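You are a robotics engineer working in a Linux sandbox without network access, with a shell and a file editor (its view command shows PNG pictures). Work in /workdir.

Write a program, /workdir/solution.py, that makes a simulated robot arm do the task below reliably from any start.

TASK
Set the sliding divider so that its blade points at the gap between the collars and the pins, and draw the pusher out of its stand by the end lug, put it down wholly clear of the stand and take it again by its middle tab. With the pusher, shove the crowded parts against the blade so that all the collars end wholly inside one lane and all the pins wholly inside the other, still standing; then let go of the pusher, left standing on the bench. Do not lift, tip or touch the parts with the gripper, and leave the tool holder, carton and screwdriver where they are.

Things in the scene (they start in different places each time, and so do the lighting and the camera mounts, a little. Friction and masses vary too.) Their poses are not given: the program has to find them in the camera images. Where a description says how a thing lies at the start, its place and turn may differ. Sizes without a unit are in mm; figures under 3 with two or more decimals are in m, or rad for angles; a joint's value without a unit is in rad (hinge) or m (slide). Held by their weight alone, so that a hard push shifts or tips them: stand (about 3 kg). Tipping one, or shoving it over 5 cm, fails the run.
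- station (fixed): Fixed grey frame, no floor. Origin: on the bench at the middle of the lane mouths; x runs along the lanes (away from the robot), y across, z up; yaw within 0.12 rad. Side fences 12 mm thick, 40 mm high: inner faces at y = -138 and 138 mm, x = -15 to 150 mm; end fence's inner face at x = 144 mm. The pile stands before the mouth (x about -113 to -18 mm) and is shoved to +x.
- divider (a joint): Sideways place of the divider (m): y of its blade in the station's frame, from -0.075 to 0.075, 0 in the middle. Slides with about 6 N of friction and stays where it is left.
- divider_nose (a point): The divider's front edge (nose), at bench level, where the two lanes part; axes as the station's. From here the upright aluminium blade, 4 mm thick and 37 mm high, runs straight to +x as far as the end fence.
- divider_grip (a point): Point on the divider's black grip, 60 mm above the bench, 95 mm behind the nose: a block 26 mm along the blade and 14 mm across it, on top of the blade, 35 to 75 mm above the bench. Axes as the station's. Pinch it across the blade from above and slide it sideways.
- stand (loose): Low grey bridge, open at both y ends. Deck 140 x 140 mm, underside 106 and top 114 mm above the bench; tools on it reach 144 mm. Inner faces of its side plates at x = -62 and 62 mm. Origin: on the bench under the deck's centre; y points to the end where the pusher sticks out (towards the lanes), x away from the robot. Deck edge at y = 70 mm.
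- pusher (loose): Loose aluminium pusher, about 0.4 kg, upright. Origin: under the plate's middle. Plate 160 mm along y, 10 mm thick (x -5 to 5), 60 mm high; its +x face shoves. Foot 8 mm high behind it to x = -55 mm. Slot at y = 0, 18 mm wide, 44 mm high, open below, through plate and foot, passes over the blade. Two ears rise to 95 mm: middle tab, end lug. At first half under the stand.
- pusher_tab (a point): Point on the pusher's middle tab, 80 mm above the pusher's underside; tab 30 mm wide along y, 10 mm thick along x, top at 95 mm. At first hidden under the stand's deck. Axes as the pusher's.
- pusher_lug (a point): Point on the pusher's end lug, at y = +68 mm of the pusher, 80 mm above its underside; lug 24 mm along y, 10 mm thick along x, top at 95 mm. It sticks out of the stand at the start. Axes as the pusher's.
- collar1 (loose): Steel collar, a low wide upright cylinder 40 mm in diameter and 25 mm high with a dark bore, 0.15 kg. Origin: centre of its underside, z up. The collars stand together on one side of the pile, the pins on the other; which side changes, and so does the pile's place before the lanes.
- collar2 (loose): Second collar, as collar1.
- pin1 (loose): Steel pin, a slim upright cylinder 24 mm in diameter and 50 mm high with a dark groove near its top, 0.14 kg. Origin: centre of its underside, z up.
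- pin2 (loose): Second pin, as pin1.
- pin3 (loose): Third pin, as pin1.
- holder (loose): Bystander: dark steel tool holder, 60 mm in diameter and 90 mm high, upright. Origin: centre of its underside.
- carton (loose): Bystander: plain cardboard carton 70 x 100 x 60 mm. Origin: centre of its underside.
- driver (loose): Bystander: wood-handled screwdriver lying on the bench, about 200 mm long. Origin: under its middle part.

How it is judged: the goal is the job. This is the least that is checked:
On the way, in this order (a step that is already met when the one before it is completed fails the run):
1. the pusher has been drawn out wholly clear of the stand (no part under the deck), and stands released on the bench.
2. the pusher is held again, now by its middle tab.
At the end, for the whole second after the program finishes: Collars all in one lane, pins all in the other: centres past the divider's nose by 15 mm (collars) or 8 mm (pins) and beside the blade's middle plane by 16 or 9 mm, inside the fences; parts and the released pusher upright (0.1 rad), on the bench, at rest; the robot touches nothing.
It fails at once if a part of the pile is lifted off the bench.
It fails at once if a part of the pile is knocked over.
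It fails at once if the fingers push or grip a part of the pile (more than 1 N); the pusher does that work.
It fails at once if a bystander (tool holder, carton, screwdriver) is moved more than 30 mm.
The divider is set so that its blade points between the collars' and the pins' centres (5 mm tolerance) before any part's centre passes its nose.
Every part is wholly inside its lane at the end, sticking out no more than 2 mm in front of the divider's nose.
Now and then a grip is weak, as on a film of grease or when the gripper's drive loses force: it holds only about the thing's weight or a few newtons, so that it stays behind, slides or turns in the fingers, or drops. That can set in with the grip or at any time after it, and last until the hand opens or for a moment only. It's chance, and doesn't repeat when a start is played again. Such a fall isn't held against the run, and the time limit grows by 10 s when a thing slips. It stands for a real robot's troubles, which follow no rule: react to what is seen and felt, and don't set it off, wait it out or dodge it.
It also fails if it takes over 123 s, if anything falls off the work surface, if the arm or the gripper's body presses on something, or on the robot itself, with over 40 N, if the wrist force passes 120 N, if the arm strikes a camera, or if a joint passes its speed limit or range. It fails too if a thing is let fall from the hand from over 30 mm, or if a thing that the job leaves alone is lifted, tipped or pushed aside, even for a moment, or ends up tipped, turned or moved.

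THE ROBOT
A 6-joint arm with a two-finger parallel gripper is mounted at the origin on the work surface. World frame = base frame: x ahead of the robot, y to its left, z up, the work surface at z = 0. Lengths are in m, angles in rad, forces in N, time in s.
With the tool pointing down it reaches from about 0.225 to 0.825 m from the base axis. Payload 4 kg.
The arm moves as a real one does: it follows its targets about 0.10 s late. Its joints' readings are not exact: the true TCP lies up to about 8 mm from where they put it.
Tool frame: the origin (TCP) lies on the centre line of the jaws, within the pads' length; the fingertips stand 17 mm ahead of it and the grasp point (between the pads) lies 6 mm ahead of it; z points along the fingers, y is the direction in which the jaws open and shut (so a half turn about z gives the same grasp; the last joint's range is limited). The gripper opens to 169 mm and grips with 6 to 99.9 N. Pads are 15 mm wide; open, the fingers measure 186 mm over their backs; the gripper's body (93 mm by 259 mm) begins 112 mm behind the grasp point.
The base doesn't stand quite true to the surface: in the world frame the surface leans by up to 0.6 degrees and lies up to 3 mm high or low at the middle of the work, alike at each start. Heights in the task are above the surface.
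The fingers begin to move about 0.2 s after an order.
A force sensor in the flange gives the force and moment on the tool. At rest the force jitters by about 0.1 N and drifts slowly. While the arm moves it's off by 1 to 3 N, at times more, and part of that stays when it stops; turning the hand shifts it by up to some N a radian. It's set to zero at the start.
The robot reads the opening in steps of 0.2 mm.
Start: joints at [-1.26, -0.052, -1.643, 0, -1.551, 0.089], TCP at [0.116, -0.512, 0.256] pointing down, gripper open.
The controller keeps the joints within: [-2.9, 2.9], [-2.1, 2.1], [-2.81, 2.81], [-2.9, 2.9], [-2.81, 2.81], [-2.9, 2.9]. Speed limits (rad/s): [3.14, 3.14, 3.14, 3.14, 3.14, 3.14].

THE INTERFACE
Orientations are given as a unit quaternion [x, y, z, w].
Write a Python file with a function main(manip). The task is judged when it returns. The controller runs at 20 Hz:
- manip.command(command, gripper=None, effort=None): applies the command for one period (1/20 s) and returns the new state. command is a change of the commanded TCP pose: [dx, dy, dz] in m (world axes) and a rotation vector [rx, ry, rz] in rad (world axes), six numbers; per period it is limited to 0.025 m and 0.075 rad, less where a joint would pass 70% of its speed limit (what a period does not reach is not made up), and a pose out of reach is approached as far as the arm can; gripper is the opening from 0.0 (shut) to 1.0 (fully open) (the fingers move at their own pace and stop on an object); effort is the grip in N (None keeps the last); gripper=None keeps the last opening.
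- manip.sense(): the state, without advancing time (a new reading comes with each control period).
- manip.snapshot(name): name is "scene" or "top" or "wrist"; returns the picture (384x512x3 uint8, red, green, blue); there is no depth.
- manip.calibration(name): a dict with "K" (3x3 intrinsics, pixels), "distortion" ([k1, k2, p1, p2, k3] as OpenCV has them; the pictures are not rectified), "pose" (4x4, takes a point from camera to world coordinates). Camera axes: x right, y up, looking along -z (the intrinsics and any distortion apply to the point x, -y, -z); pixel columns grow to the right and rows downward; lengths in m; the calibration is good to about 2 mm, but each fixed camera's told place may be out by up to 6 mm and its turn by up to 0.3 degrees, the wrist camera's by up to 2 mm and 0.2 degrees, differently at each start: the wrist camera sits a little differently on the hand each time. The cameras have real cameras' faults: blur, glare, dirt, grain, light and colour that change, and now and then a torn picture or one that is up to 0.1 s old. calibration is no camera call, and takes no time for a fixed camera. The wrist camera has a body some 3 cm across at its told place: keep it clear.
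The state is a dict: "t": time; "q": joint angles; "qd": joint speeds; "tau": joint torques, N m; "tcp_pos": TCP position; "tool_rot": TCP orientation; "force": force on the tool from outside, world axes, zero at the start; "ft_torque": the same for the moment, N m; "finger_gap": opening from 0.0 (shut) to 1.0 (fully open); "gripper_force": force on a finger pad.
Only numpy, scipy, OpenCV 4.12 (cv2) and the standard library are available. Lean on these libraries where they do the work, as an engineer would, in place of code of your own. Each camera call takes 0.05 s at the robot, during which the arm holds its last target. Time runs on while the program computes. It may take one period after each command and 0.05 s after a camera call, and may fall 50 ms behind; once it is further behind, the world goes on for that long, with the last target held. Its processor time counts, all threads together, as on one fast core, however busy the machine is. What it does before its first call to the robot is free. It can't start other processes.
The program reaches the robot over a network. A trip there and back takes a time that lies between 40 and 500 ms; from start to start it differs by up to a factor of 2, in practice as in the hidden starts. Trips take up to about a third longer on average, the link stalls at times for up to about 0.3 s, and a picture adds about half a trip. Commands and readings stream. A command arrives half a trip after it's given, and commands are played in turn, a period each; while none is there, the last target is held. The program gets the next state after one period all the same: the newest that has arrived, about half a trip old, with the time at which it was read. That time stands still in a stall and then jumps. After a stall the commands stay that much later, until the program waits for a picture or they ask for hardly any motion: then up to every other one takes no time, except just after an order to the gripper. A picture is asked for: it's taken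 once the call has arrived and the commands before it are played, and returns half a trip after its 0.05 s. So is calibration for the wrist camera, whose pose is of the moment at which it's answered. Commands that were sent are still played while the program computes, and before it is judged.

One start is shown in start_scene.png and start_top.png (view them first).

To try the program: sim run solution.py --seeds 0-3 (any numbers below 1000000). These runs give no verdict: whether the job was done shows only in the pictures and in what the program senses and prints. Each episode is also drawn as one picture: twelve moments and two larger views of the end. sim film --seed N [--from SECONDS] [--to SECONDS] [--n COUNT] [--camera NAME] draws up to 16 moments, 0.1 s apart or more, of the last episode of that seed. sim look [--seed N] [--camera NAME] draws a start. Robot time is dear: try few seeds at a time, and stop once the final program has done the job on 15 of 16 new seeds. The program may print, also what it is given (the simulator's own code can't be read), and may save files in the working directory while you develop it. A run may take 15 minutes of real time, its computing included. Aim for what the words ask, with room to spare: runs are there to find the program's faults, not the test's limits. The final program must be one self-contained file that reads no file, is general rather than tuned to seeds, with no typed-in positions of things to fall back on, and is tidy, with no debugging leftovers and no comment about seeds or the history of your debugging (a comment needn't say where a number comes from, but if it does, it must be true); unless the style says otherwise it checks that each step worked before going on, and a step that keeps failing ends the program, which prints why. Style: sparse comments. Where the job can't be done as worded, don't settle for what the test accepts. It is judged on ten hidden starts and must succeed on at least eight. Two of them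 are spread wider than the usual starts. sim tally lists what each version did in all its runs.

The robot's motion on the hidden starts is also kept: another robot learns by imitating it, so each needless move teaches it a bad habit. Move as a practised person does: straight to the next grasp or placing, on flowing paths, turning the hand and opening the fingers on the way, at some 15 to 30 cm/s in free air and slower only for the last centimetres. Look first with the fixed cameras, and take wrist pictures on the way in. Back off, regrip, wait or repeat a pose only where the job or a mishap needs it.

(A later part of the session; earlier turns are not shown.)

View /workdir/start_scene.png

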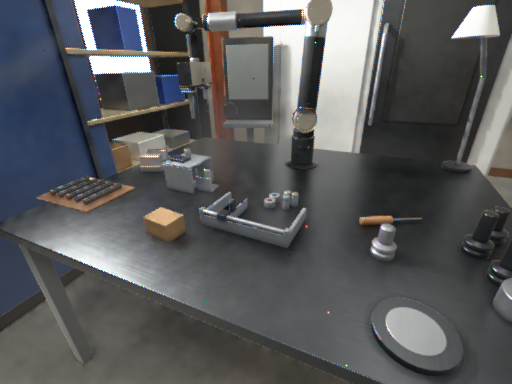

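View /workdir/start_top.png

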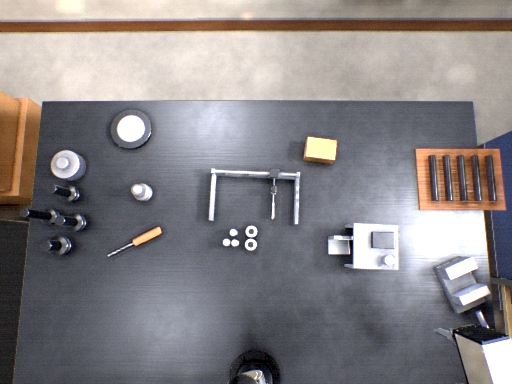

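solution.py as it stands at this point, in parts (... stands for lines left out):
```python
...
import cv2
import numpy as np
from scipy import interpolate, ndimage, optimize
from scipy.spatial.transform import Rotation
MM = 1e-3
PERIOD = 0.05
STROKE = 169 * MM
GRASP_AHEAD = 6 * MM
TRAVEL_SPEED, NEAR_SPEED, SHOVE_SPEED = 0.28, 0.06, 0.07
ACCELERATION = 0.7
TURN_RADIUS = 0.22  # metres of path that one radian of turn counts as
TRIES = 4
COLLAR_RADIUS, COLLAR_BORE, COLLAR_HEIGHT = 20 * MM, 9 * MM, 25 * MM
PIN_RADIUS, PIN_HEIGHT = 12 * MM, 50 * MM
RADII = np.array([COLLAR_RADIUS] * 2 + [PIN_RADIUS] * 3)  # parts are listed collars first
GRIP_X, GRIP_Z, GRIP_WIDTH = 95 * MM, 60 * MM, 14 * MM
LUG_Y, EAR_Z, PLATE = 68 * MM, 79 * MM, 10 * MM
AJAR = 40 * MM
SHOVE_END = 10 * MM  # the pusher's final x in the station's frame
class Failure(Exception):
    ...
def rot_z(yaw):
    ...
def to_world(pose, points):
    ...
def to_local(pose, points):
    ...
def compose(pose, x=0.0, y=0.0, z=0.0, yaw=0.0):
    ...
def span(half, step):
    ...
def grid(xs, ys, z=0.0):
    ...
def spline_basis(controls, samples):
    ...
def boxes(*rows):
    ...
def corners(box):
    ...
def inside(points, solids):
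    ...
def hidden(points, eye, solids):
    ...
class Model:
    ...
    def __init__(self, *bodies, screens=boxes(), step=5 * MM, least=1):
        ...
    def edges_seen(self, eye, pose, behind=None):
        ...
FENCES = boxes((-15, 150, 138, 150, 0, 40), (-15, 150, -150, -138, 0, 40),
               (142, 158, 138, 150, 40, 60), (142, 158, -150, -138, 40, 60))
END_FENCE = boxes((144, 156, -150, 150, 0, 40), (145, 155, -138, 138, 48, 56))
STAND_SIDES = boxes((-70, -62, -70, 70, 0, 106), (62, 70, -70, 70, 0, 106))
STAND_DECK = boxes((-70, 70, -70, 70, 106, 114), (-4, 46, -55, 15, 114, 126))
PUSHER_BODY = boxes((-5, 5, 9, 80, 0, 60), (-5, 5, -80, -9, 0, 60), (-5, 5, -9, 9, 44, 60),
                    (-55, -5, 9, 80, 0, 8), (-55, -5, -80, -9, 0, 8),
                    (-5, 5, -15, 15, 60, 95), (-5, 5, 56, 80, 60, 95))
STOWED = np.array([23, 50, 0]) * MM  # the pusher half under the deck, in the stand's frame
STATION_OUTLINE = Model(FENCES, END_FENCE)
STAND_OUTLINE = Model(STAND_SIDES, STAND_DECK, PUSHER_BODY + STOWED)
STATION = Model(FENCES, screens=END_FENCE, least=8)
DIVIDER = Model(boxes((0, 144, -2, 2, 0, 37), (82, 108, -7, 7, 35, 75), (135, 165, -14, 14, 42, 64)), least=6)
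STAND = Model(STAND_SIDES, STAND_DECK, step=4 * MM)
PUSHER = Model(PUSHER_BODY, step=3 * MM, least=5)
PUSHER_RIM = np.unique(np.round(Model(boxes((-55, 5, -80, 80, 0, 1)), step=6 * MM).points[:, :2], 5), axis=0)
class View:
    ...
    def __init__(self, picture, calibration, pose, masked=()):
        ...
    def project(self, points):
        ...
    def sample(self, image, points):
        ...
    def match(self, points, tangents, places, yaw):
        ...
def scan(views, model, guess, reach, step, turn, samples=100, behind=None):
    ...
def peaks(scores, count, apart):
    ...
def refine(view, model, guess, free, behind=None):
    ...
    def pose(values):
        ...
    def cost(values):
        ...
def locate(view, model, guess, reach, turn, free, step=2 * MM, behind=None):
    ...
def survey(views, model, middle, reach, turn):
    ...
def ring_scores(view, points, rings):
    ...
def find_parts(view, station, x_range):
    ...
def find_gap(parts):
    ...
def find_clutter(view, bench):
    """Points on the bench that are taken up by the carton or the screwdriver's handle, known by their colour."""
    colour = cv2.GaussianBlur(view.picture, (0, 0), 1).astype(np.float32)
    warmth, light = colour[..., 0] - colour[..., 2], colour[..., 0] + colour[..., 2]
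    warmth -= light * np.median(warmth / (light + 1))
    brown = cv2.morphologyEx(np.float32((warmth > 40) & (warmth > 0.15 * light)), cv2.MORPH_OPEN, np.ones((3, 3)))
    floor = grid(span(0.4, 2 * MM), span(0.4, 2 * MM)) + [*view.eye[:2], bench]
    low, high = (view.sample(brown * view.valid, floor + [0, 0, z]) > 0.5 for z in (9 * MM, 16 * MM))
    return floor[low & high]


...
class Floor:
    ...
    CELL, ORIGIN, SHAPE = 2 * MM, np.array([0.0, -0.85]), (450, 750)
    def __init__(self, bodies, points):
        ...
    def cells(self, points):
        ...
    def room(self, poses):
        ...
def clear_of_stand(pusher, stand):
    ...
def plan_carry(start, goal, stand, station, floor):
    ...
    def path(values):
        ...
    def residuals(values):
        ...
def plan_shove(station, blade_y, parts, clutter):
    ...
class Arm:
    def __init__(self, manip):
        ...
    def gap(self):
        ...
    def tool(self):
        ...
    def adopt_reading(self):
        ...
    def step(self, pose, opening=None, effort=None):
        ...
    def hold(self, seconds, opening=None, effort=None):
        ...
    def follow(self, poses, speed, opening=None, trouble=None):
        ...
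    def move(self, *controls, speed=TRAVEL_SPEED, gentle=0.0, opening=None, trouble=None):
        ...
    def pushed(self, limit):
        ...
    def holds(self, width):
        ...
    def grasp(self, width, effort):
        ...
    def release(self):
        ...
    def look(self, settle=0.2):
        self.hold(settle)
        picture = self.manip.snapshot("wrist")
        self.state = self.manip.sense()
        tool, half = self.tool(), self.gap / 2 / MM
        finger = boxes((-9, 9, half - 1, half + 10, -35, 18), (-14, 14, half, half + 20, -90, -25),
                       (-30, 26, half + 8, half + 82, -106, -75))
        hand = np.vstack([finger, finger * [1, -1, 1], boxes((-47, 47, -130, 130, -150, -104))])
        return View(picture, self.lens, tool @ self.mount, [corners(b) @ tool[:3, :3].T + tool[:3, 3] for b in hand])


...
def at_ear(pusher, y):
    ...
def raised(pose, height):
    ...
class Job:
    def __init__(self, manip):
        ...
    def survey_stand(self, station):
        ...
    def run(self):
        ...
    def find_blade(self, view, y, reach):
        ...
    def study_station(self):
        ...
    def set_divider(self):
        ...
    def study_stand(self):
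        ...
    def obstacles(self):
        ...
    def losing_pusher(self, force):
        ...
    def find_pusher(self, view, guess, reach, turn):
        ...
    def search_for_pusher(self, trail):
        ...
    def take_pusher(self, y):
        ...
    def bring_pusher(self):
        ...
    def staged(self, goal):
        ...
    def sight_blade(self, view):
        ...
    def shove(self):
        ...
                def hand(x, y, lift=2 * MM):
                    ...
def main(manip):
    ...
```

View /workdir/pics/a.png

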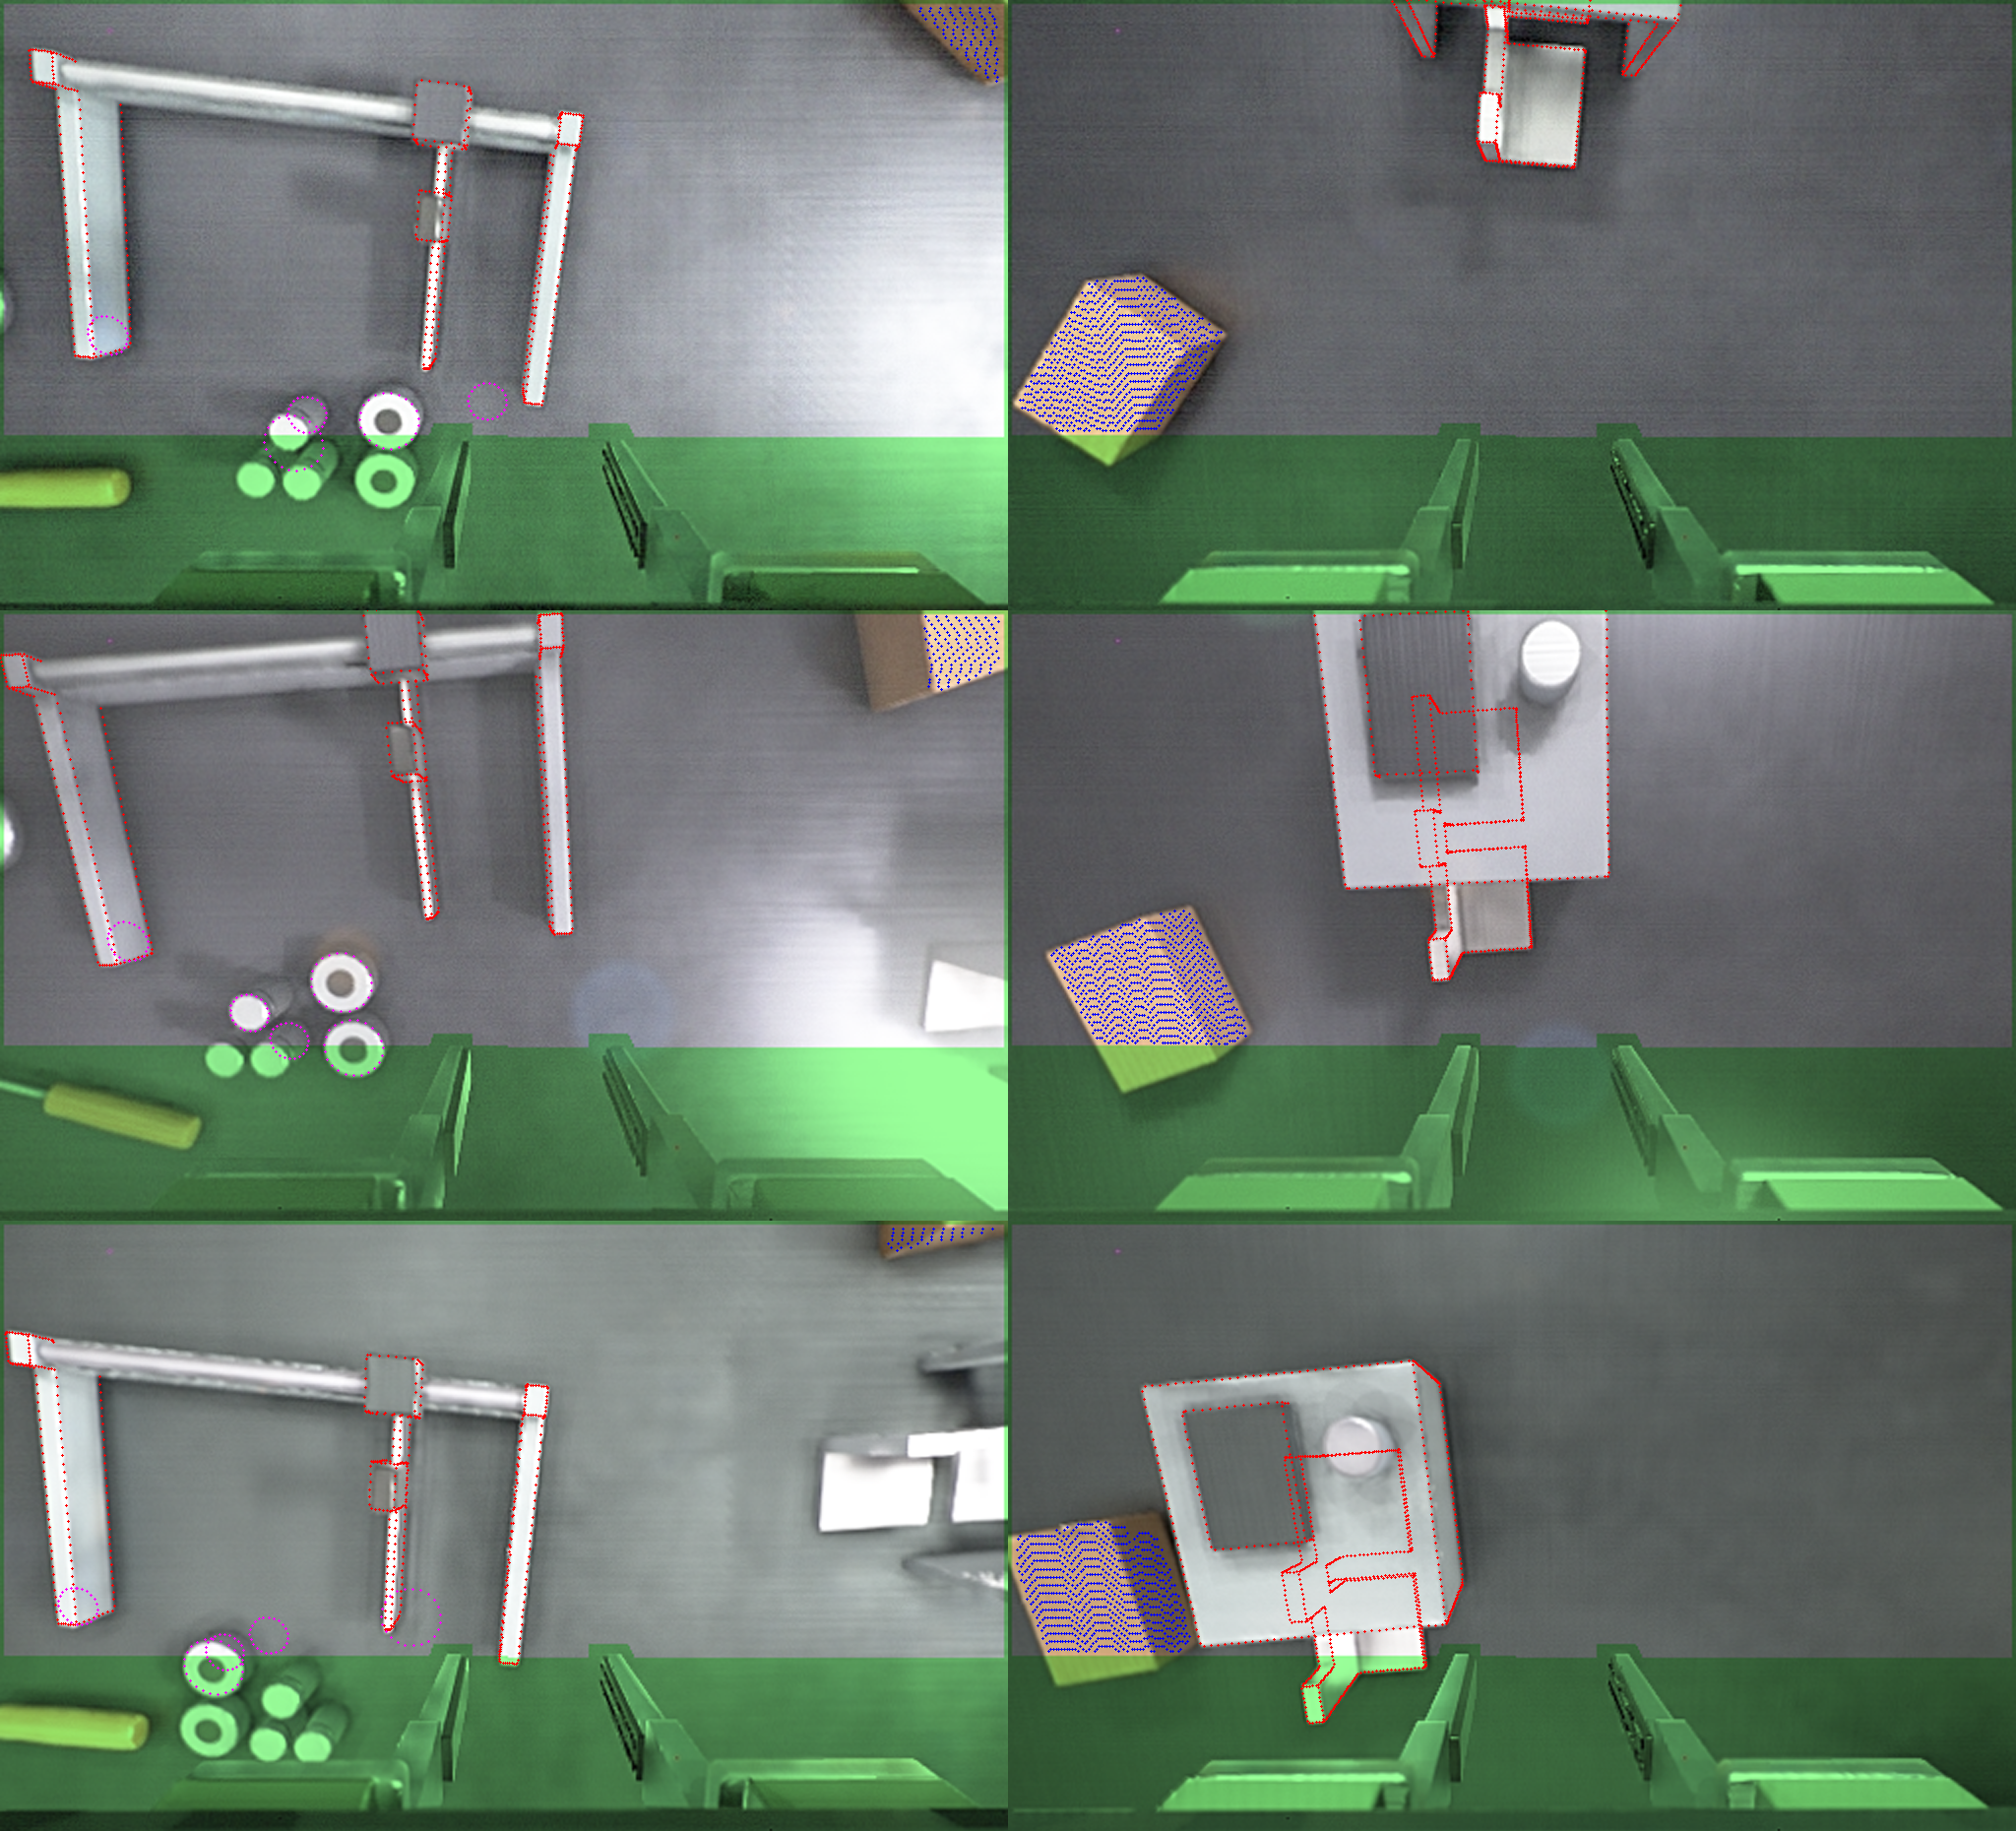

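```bash
cd /workdir; python3 - <<'E'
s=open('solution.py').read()
s=s.replace("""(-9, 9, half - 1, half + 10, -35, 18), (-14, 14, half, half + 20, -90, -25),
                       (-30, 26, half + 8, half + 82, -106, -75))""","""(-8, 8, half - 1, half + 9, -35, 17), (-9, 9, half + 2, half + 14, -80, -30),
                       (-12, 11, half + 10, half + 74, -106, -74))""").replace("(-47, 47, -130, 130, -150, -104)","(-47, 19, -130, 130, -150, -106)").replace("warmth > 40","warmth > 28")
open('solution.py','w').write(s)
E
python3 t4.py | cut -c1-170
cat > t5.py <<'E'
from solution import *
import time,sys
np.set_printoptions(precision=4,suppress=True,linewidth=150)
parts=np.array([[-.042,.027],[-.088,.027],[-.055,-.03],[-.09,-.018],[-.09,-.047]])
ims=[]
for (ex,gap,yaw) in [(-.026,.09,.2),(.107,.11,-.1),(.024,.112,.2),(-.17,.104,-.1),(.122,.153,.28),(.05,.187,-.18),(.1,.35,0),(-.2,.4,.2),(.15,.095,0),(.05,.085,-.2),(-.1,.06,.1),(0,.25,-.3)]:
    j=Job.__new__(Job); j.station=np.array([.55,.05,.003,0.05]); j.parts=parts; j.clutter=np.zeros((0,3))
    j.stand=compose(compose(j.station,ex,-.15-gap,-.003,yaw),y=-.07); p=compose(j.stand,*STOWED)
    t=time.time(); x,y,jx=plan_shove(j.station,0,parts,j.clutter); t1=time.time()-t
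    fl=j.obstacles();t2=time.time()-t
    try: poses,room=plan_carry(p,compose(j.station,x,y),j.stand,j.station,fl)
    except Failure as e: print(e); continue
    print(ex,gap,yaw,(x,y,jx),room.min().round(4),room[0].round(4),np.ptp(poses[:,3]).round(2),round(t1,2),round(t2,2),round(time.time()-t,2))
    im=np.dstack([np.uint8(fl.distance>0)*255]*3)
    for q in poses[::8]:
        cv2.polylines(im,[np.int32(fl.cells(to_world(q,np.array([[5,80,0],[5,-80,0],[-55,-80,0],[-55,80,0]])*MM))[:,::-1])],True,(255,100,0))
    cv2.polylines(im,[np.int32(fl.cells(np.array([at_ear(q,LUG_Y) for q in poses]))[:,::-1])],False,(0,0,255),2)
    ims.append(im[100:420,80:560][::-1,::-1])
ims+= [ims[0]*0]*(12-len(ims))
cv2.imwrite('pics/w.png',np.vstack([np.hstack(ims[i:i+4]) for i in (0,4,8)]))
E
python3 t5.py
```

View /workdir/pics/a.png

View /workdir/pics/w.png

```text
0 [ 0.5264  0.133   0.     -0.102 ] [ 0.4576 -0.5396  0.     -0.01  ] 0.6487431526184082
   [ 0.5202  0.1345  0.0035 -0.099 ] 0.6502640247344971 -0.0724375 0.42274558544158936 0.116636075 (np.float64(-0.08), np.float64(-0.10400000000000001)) 0.126786947250366
   [ 0.5227  0.1333  0.0024 -0.1058] 0.696229100227356 -0.07237500000000001 0.43281176686286926 0.66714025 (np.float64(-0.0195), np.float64(0.017)) 0.12057971954345703
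   [ 0.4643 -0.5376  0.0043 -0.0819] 0.45748788118362427 [0.0197 0.0509 0.    ] 0.0068266039739634105 0.6337010860443115 0.10831260681152344
1 [0.5472 0.1257 0.     0.07  ] [ 0.5042 -0.4019  0.     -0.0065] 0.5905663967132568
   [0.5481 0.1204 0.005  0.0802] 0.6662209033966064 -0.06074999999999999 0.34136590361595154 0.15899466 (np.float64(0.027500000000000004), np.float64(-0.11900000000000001
   [0.5502 0.1186 0.0044 0.072 ] 0.6545814871788025 -0.06062499999999999 0.41889265179634094 0.79107606 (np.float64(0.030000000000000002), np.float64(0.014000000000000005
   [ 0.5027 -0.4111  0.0019  0.048 ] 0.6329869031906128 [0.0275 0.0462 0.    ] 0.023684713251917892 0.6852209568023682 0.05953812599182129
2 [ 0.6099 -0.0096  0.     -0.08  ] [ 0.5655 -0.3224  0.      0.1117] 0.6692700386047363
   [ 0.6037 -0.0088  0.0026 -0.0703] 0.6043137907981873 -0.064875 0.4562838673591614 0.2355084 (np.float64(-0.0345), np.float64(-0.095)) 0.14187312126159668
   [ 0.6052 -0.0105  0.0034 -0.0769] 0.6906635165214539 -0.06525 0.45538216829299927 0.82291186 (np.float64(0.02), np.float64(0.013999999999999999)) 0.1259002685546875
   [ 0.5735 -0.3198 -0.0003  0.0962] 0.6904726028442383 [0.0192 0.0473 0.    ] -0.03210676053352335 0.6449695825576782 0.08398222923278809
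3 [ 0.521 -0.007  0.     0.   ] [ 0.6208 -0.3397  0.     -0.0883] 0.7284233570098877
   [ 0.5246 -0.0039  0.0029  0.0192] 0.5615077018737793 -0.06668750000000001 0.4066349267959595 0.14902468 (np.float64(-0.019500000000000003), np.float64(-0.097)) 0.13026
   [ 0.5257 -0.0047  0.0044  0.0128] 0.6268906593322754 -0.06675 0.3829449415206909 0.22810835 (np.float64(-0.0125), np.float64(0.015)) 0.13258934020996094
   [ 0.624  -0.3374  0.0026 -0.0677] 0.5972086191177368 [0.027  0.0475 0.    ] -0.013637455153746106 0.6318839192390442 0.08485770225524902
4 [ 0.484   0.1501  0.     -0.1   ] [ 0.5846 -0.3285  0.      0.1   ] 0.7017731666564941
   [ 0.4918  0.1508  0.0025 -0.0829] 0.7147411108016968 -0.0631875 0.355912446975708 0.08468086 (np.float64(0.031), np.float64(-0.198)) 0.1356644630432129
   [ 0.4937  0.1499  0.0018 -0.0913] 0.6923366785049438 -0.06256250000000002 0.3618878722190857 0.5516715 (np.float64(0.030500000000000003), np.float64(0.0150000000000000
   [ 0.5939 -0.3315  0.0004  0.0951] 0.7103058695793152 [0.0189 0.0504 0.    ] -0.017927308252944696 0.71779865026474 0.08148074150085449
-0.026 0.09 0.2 (np.float64(-0.125), np.float64(0.0), np.float64(-0.125)) 0.0108 0.0259 0.42 0.1 0.11 0.23
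0.107 0.11 -0.1 (np.float64(-0.125), np.float64(0.0), np.float64(-0.125)) 0.0066 0.0291 1.66 0.15 0.16 0.77
0.024 0.112 0.2 (np.float64(-0.125), np.float64(0.0), np.float64(-0.125)) 0.0113 0.0293 0.92 0.12 0.13 0.23
-0.17 0.104 -0.1 (np.float64(-0.125), np.float64(0.0), np.float64(-0.125)) 0.0113 0.0293 0.13 0.1 0.1 0.13
0.122 0.153 0.28 (np.float64(-0.125), np.float64(0.0), np.float64(-0.125)) 0.0113 0.0295 1.0 0.11 0.11 0.22
0.05 0.187 -0.18 (np.float64(-0.125), np.float64(0.0), np.float64(-0.125)) 0.0113 0.0291 0.84 0.1 0.1 0.33
0.1 0.35 0 (np.float64(-0.125), np.float64(0.0), np.float64(-0.125)) 0.0113 0.0292 0.4 0.1 0.11 0.15
-0.2 0.4 0.2 (np.float64(-0.125), np.float64(0.0), np.float64(-0.125)) 0.0113 0.0291 0.2 0.1 0.1 0.13
0.15 0.095 0 (np.float64(-0.125), np.float64(0.0), np.float64(-0.125)) 0.0046 0.029 1.61 0.13 0.14 0.46
there is no room to bring the pusher behind the pile
-0.1 0.06 0.1 (np.float64(-0.125), np.float64(0.0), np.float64(-0.125)) 0.0113 0.0291 0.29 0.16 0.16 0.22
0 0.25 -0.3 (np.float64(-0.125), np.float64(0.0), np.float64(-0.125)) 0.0113 0.0291 0.61 0.16 0.17 0.24
```

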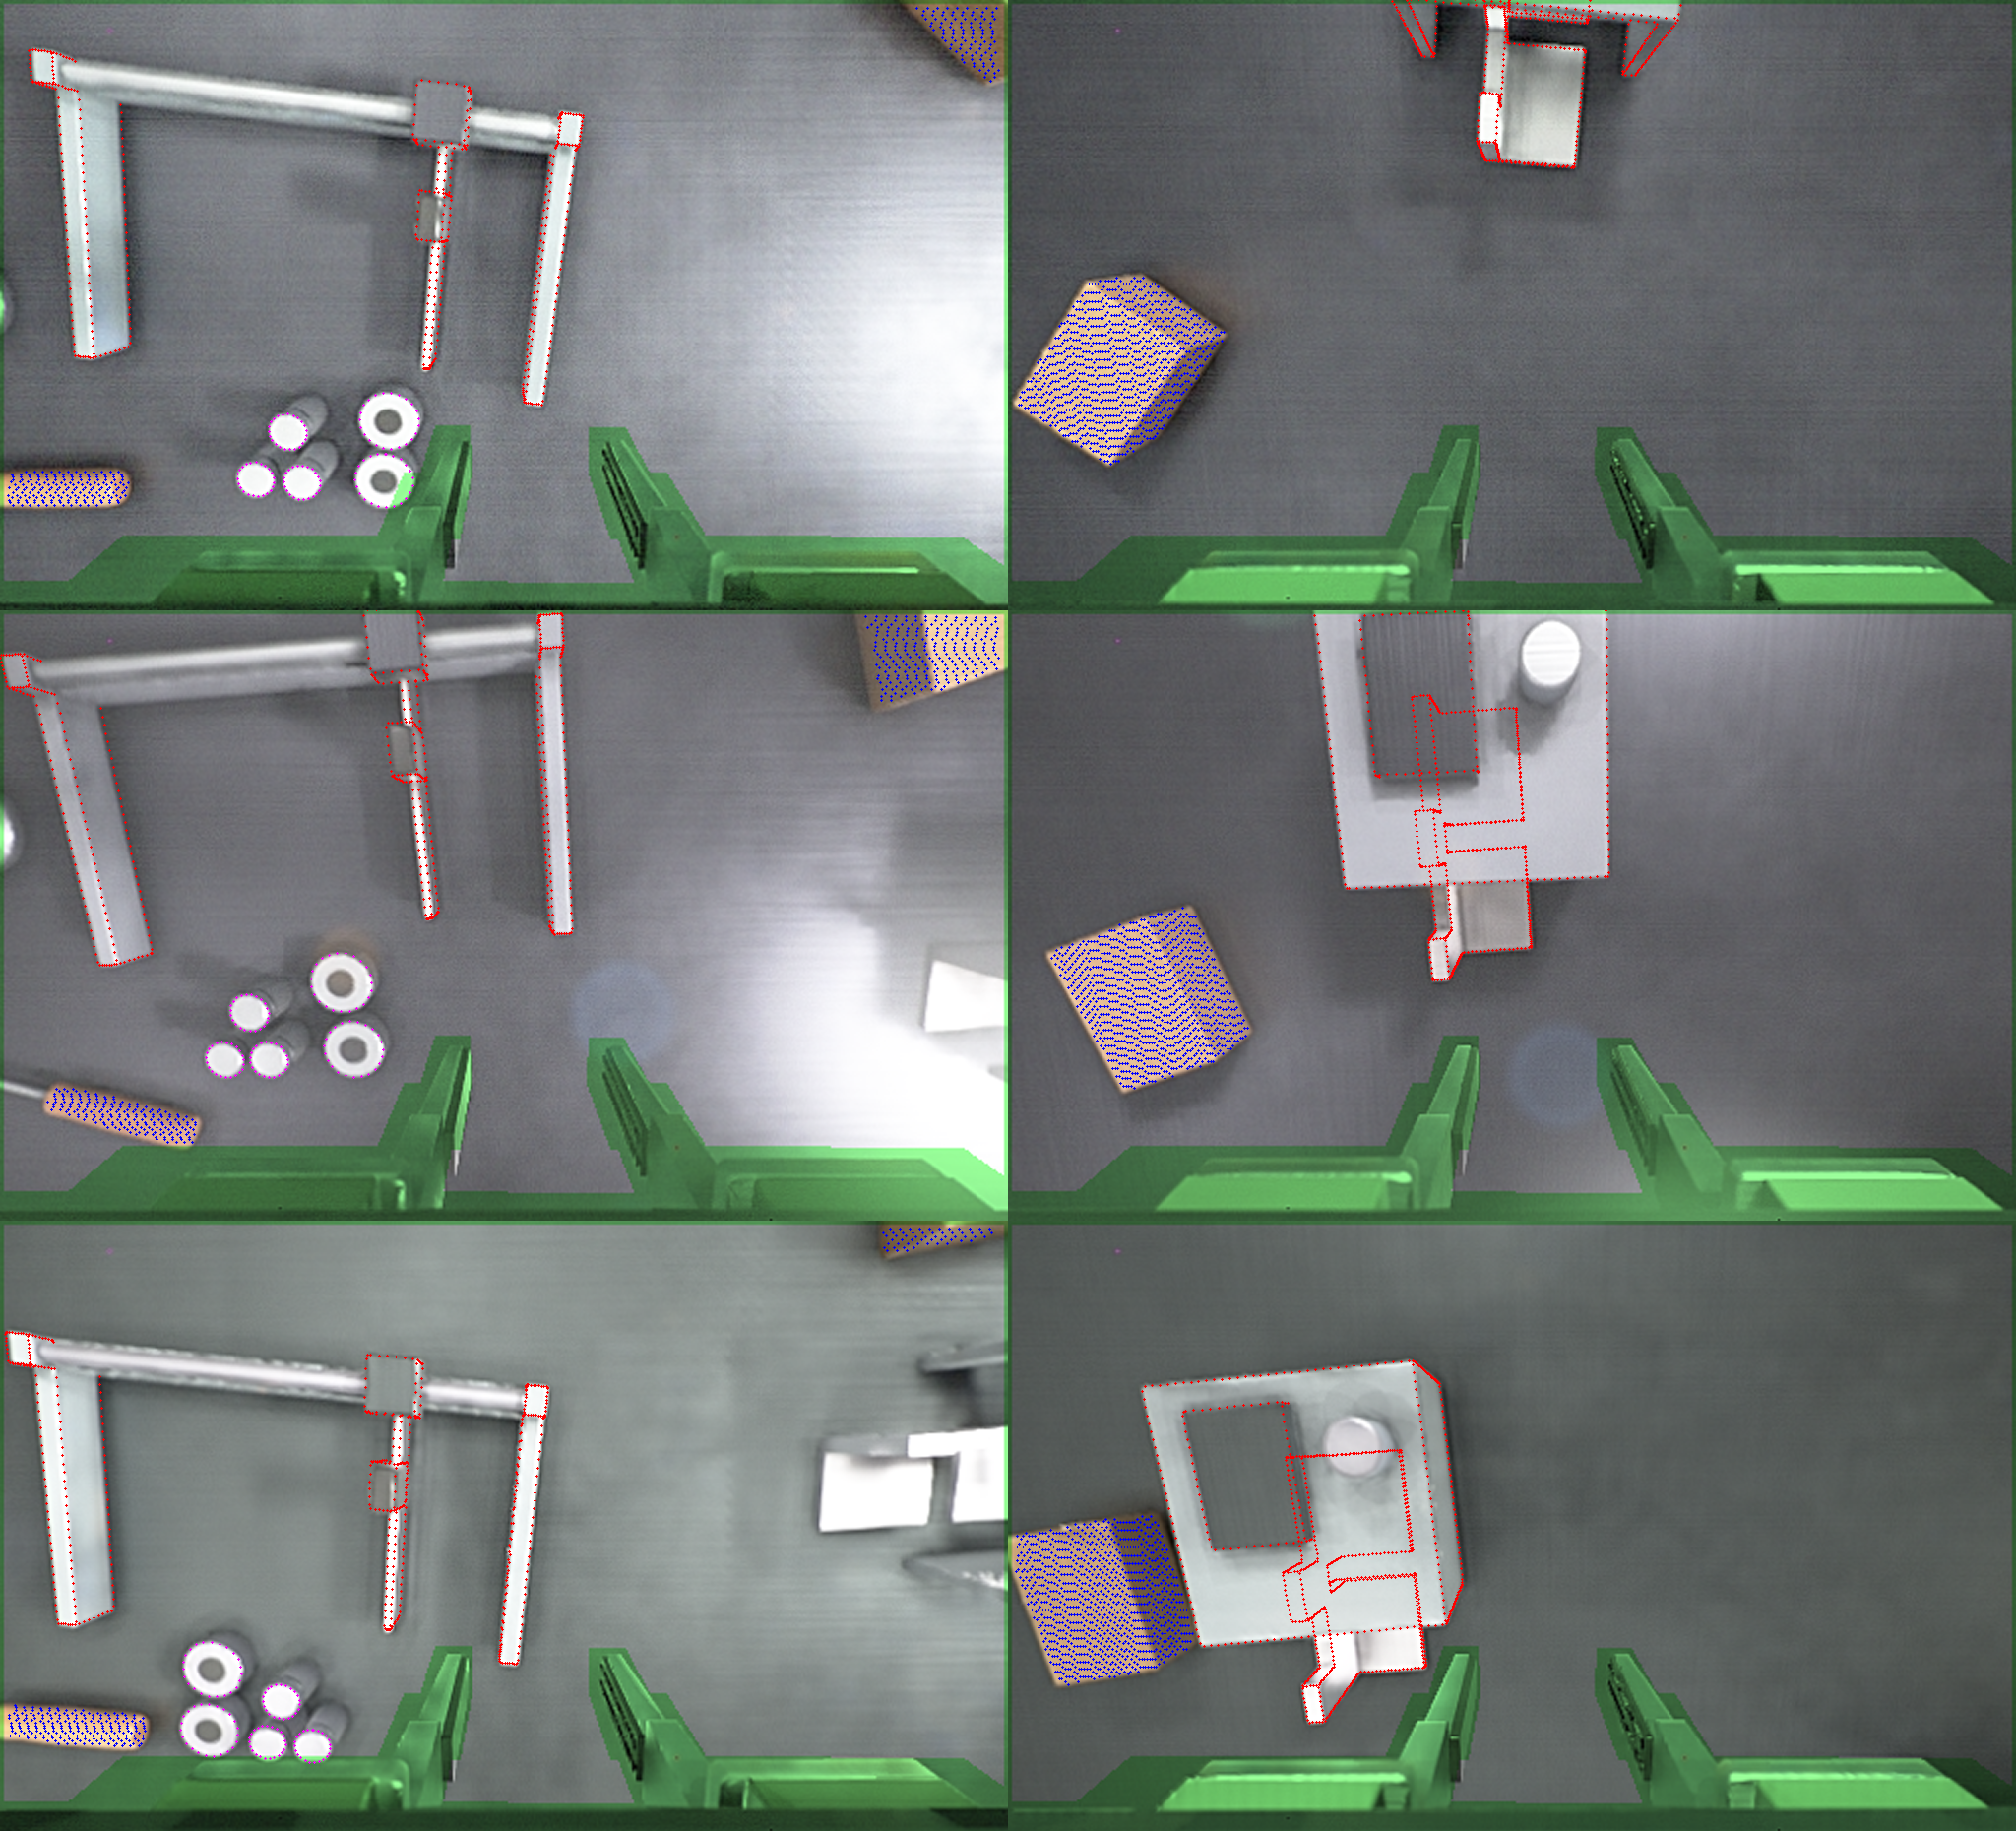

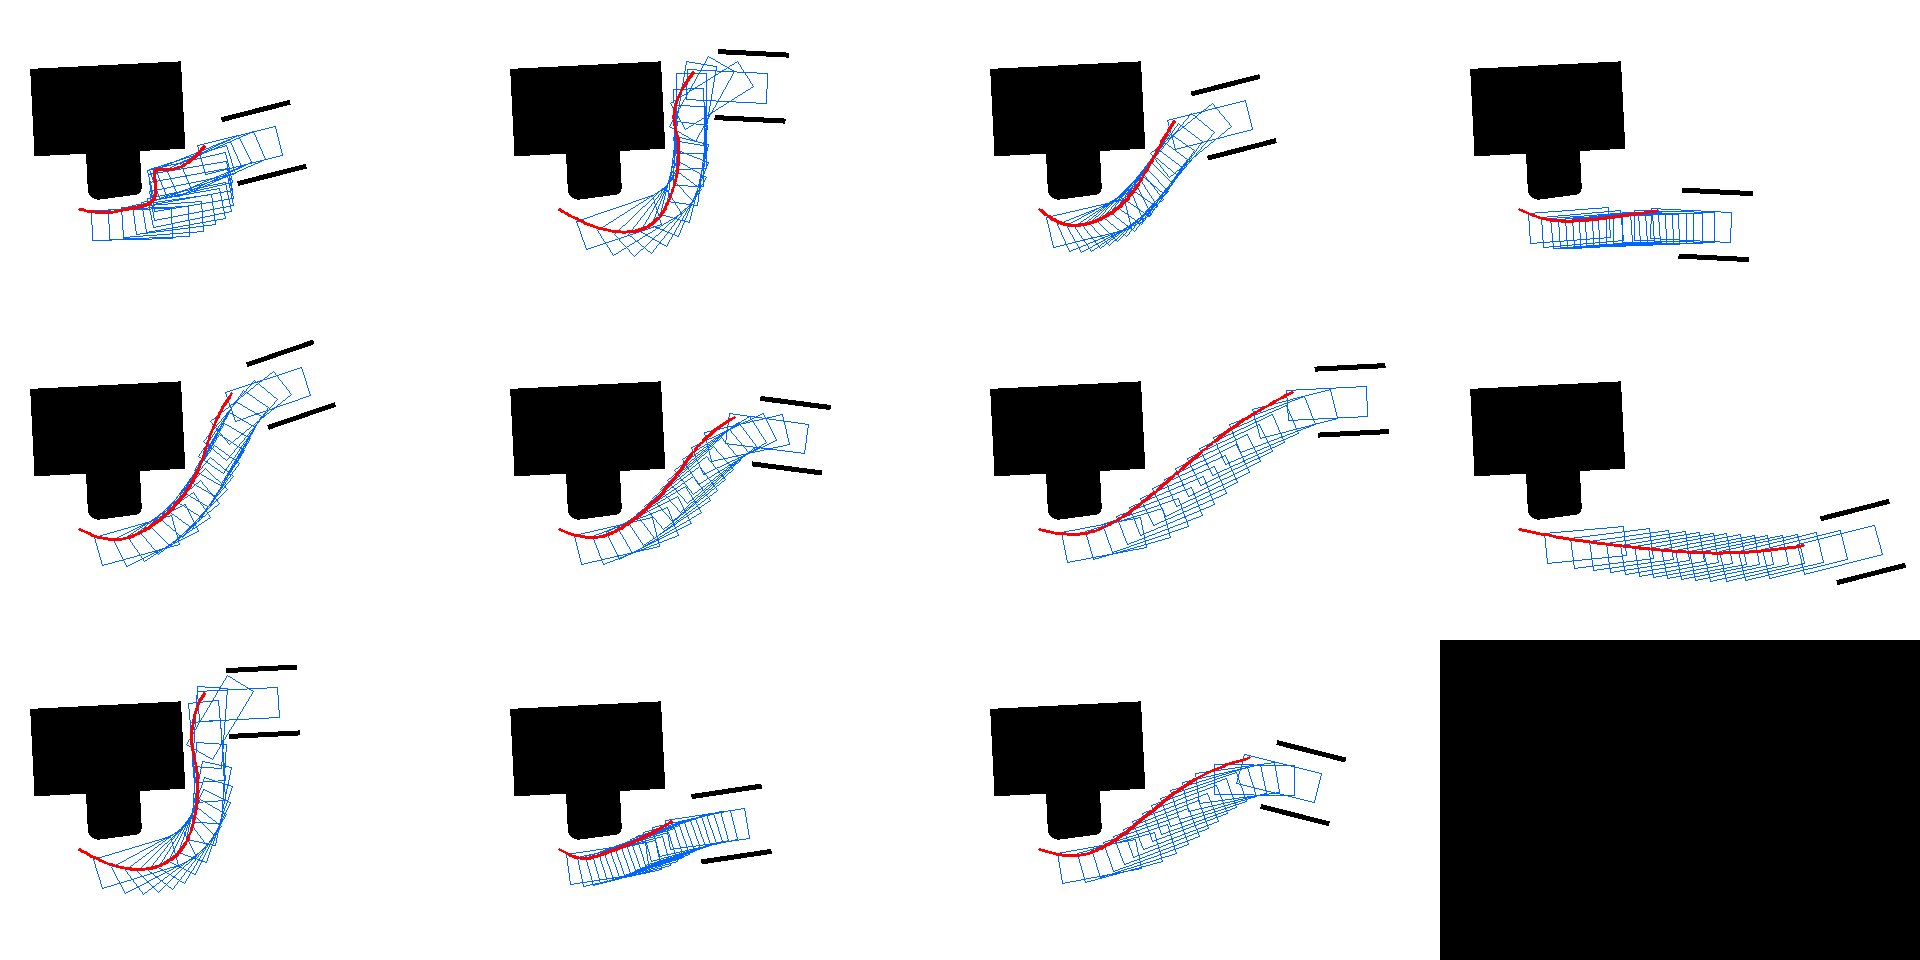

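```bash
cd /workdir; mkdir -p runs; cat > rec_tail.py <<'E'

import pickle, os, time as _t
np.set_printoptions(precision=4, suppress=True, linewidth=200)
_main = main
_print = print
class Rec:
    def __init__(s, m): s.m = m; s.log = []; s.shots = []; s.cal = {}; s.t = 0; s.sum = np.zeros(6)
    def command(s, c, gripper=None, effort=None):
        st = s.m.command(c, gripper, effort); s.sum = s.sum + c; s.log.append((s.sum, gripper, st)); s.t = st['t']; return st
    def sense(s): return s.m.sense()
    def calibration(s, n): s.cal[n] = s.m.calibration(n); s.cal[n + '_state'] = s.m.sense(); return s.cal[n]
    def snapshot(s, n):
        im = s.m.snapshot(n); s.shots.append((n, im, s.m.sense())); s.t = s.m.sense()['t']; return im
def main(m):
    global print
    r = Rec(m)
    def print(*a): _print(f"[{r.t:.1f}]", *[round(float(x), 4) if isinstance(x, (float, np.floating)) else str(x).replace("\n", "") for x in a])
    try: _main(r)
    finally:
        name = f"runs/{int(_t.time()) % 100000}_{np.random.default_rng().integers(100)}_{int(r.shots[0][1].sum()) % 997}.pkl"
        pickle.dump(dict(log=r.log, shots=r.shots, cal=r.cal), open(name, 'wb')); _print(name)
E
cat > dev.sh <<'E'
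cat solution.py rec_tail.py > dev.py; sim run dev.py --seeds $1
E
sh dev.sh 0-1
```

```text
seed 0: ran (25.22 s, 0.96 s of it while the program computed)
  peaks (forces smoothed over 0.04 s; joint_speed as a share of its limit): {'wrist_N': 10.45, 'joint_speed': 0.2}
  printed:
    [5.2] station [ 0.6273 -0.0063  0.0054 -0.1076] 0.525 -0.0593 0.3338 [[-0.087 -0.016] [-0.041 -0.015] [-0.078  0.064] [-0.08   0.034] [-0.047  0.046]] 0.7172 0.0135 0.017
    [8.7] divider [ 0.6271 -0.0073  0.0035 -0.1076] 0.4488 0.0071 0.3508 0.0137
    [9.4] divider [ 0.6272 -0.0073  0.0037 -0.1076] 0.4456 0.0133 0.3566 0.0137
    [12.9] stand [ 0.4428 -0.406   0.006  -0.0446] 0.534 [ 0.4686 -0.3595  0.006  -0.0179] 0.5773
    [12.9] plan -0.124 0.0133 -0.124 0.0122 -0.0179
    [17.1] carried True 0.0095 [ 1.1414  0.3365 -1.7473]
    [18.1] pusher [ 0.5036  0.0219  0.0054 -0.1032] 0.5658 [-0.0018  0.0017  0.      0.0045]
    [18.1] sight 0.0039 0.417
    [21.7] shoved True 0.0095 [-0.5914  0.0771 -3.5342]
    [23.7] pusher [ 0.6382  0.0068  0.0064 -0.113 ] 0.5387 [-0.0008 -0.0029  0.     -0.0053]
    [23.7] end [[ 0.035 -0.021] [ 0.074 -0.01 ] [ 0.028  0.025] [ 0.155 -0.015] [ 0.155  0.042]] 0.3958 0.0133
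    [23.7] Done: the collars and the pins stand in separate lanes.
    runs/25189_54_350.pkl
seed 1: ran (26.01 s, 1.01 s of it while the program computed)
  peaks (forces smoothed over 0.04 s; joint_speed as a share of its limit): {'wrist_N': 11.27, 'joint_speed': 0.26}
  printed:
    [5.3] station [0.5147 0.1466 0.0049 0.1145] 0.5215 -0.0689 0.3702 [[-0.044  0.066] [-0.089  0.06 ] [-0.048  0.003] [-0.083  0.01 ] [-0.083 -0.019]] 0.7129 0.031 0.018
    [9.1] divider [0.5148 0.1459 0.0036 0.1145] 0.426 0.0264 0.3626 0.0137
    [9.8] divider [0.5147 0.1461 0.0035 0.1145] 0.4499 0.0307 0.3572 0.0137
    [13.2] stand [ 0.5565 -0.3586  0.0011  0.1282] 0.4532 [ 0.5748 -0.3058  0.0011  0.1311] 0.602
    [13.2] plan -0.126 0.0307 -0.126 0.0122 0.3892
    [18.2] carried True 0.0095 [ 0.7154  0.9697 -4.243 ]
    [19.1] pusher [0.384  0.162  0.0049 0.1112] 0.6198 [-0.002  -0.0007  0.     -0.0034]
    [19.1] sight 0.0041 0.4587
    [22.7] shoved True 0.0095 [-1.4916 -0.8388 -4.1889]
    [24.5] pusher [0.5222 0.1822 0.0059 0.1199] 0.6487 [ 0.0016 -0.0002  0.      0.0054]
    [24.5] end [[ 0.037  0.049] [ 0.052  0.087] [ 0.035 -0.009] [ 0.029 -0.033] [-0.026  0.04 ]] 0.2781 0.0307
    [24.5] Done: the collars and the pins stand in separate lanes.
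    runs/25190_34_685.pkl
seed 0 drawn, picture: /workdir/pics/film_8_0.png
seed 1 drawn, picture: /workdir/pics/film_8_1.png
2 run
```

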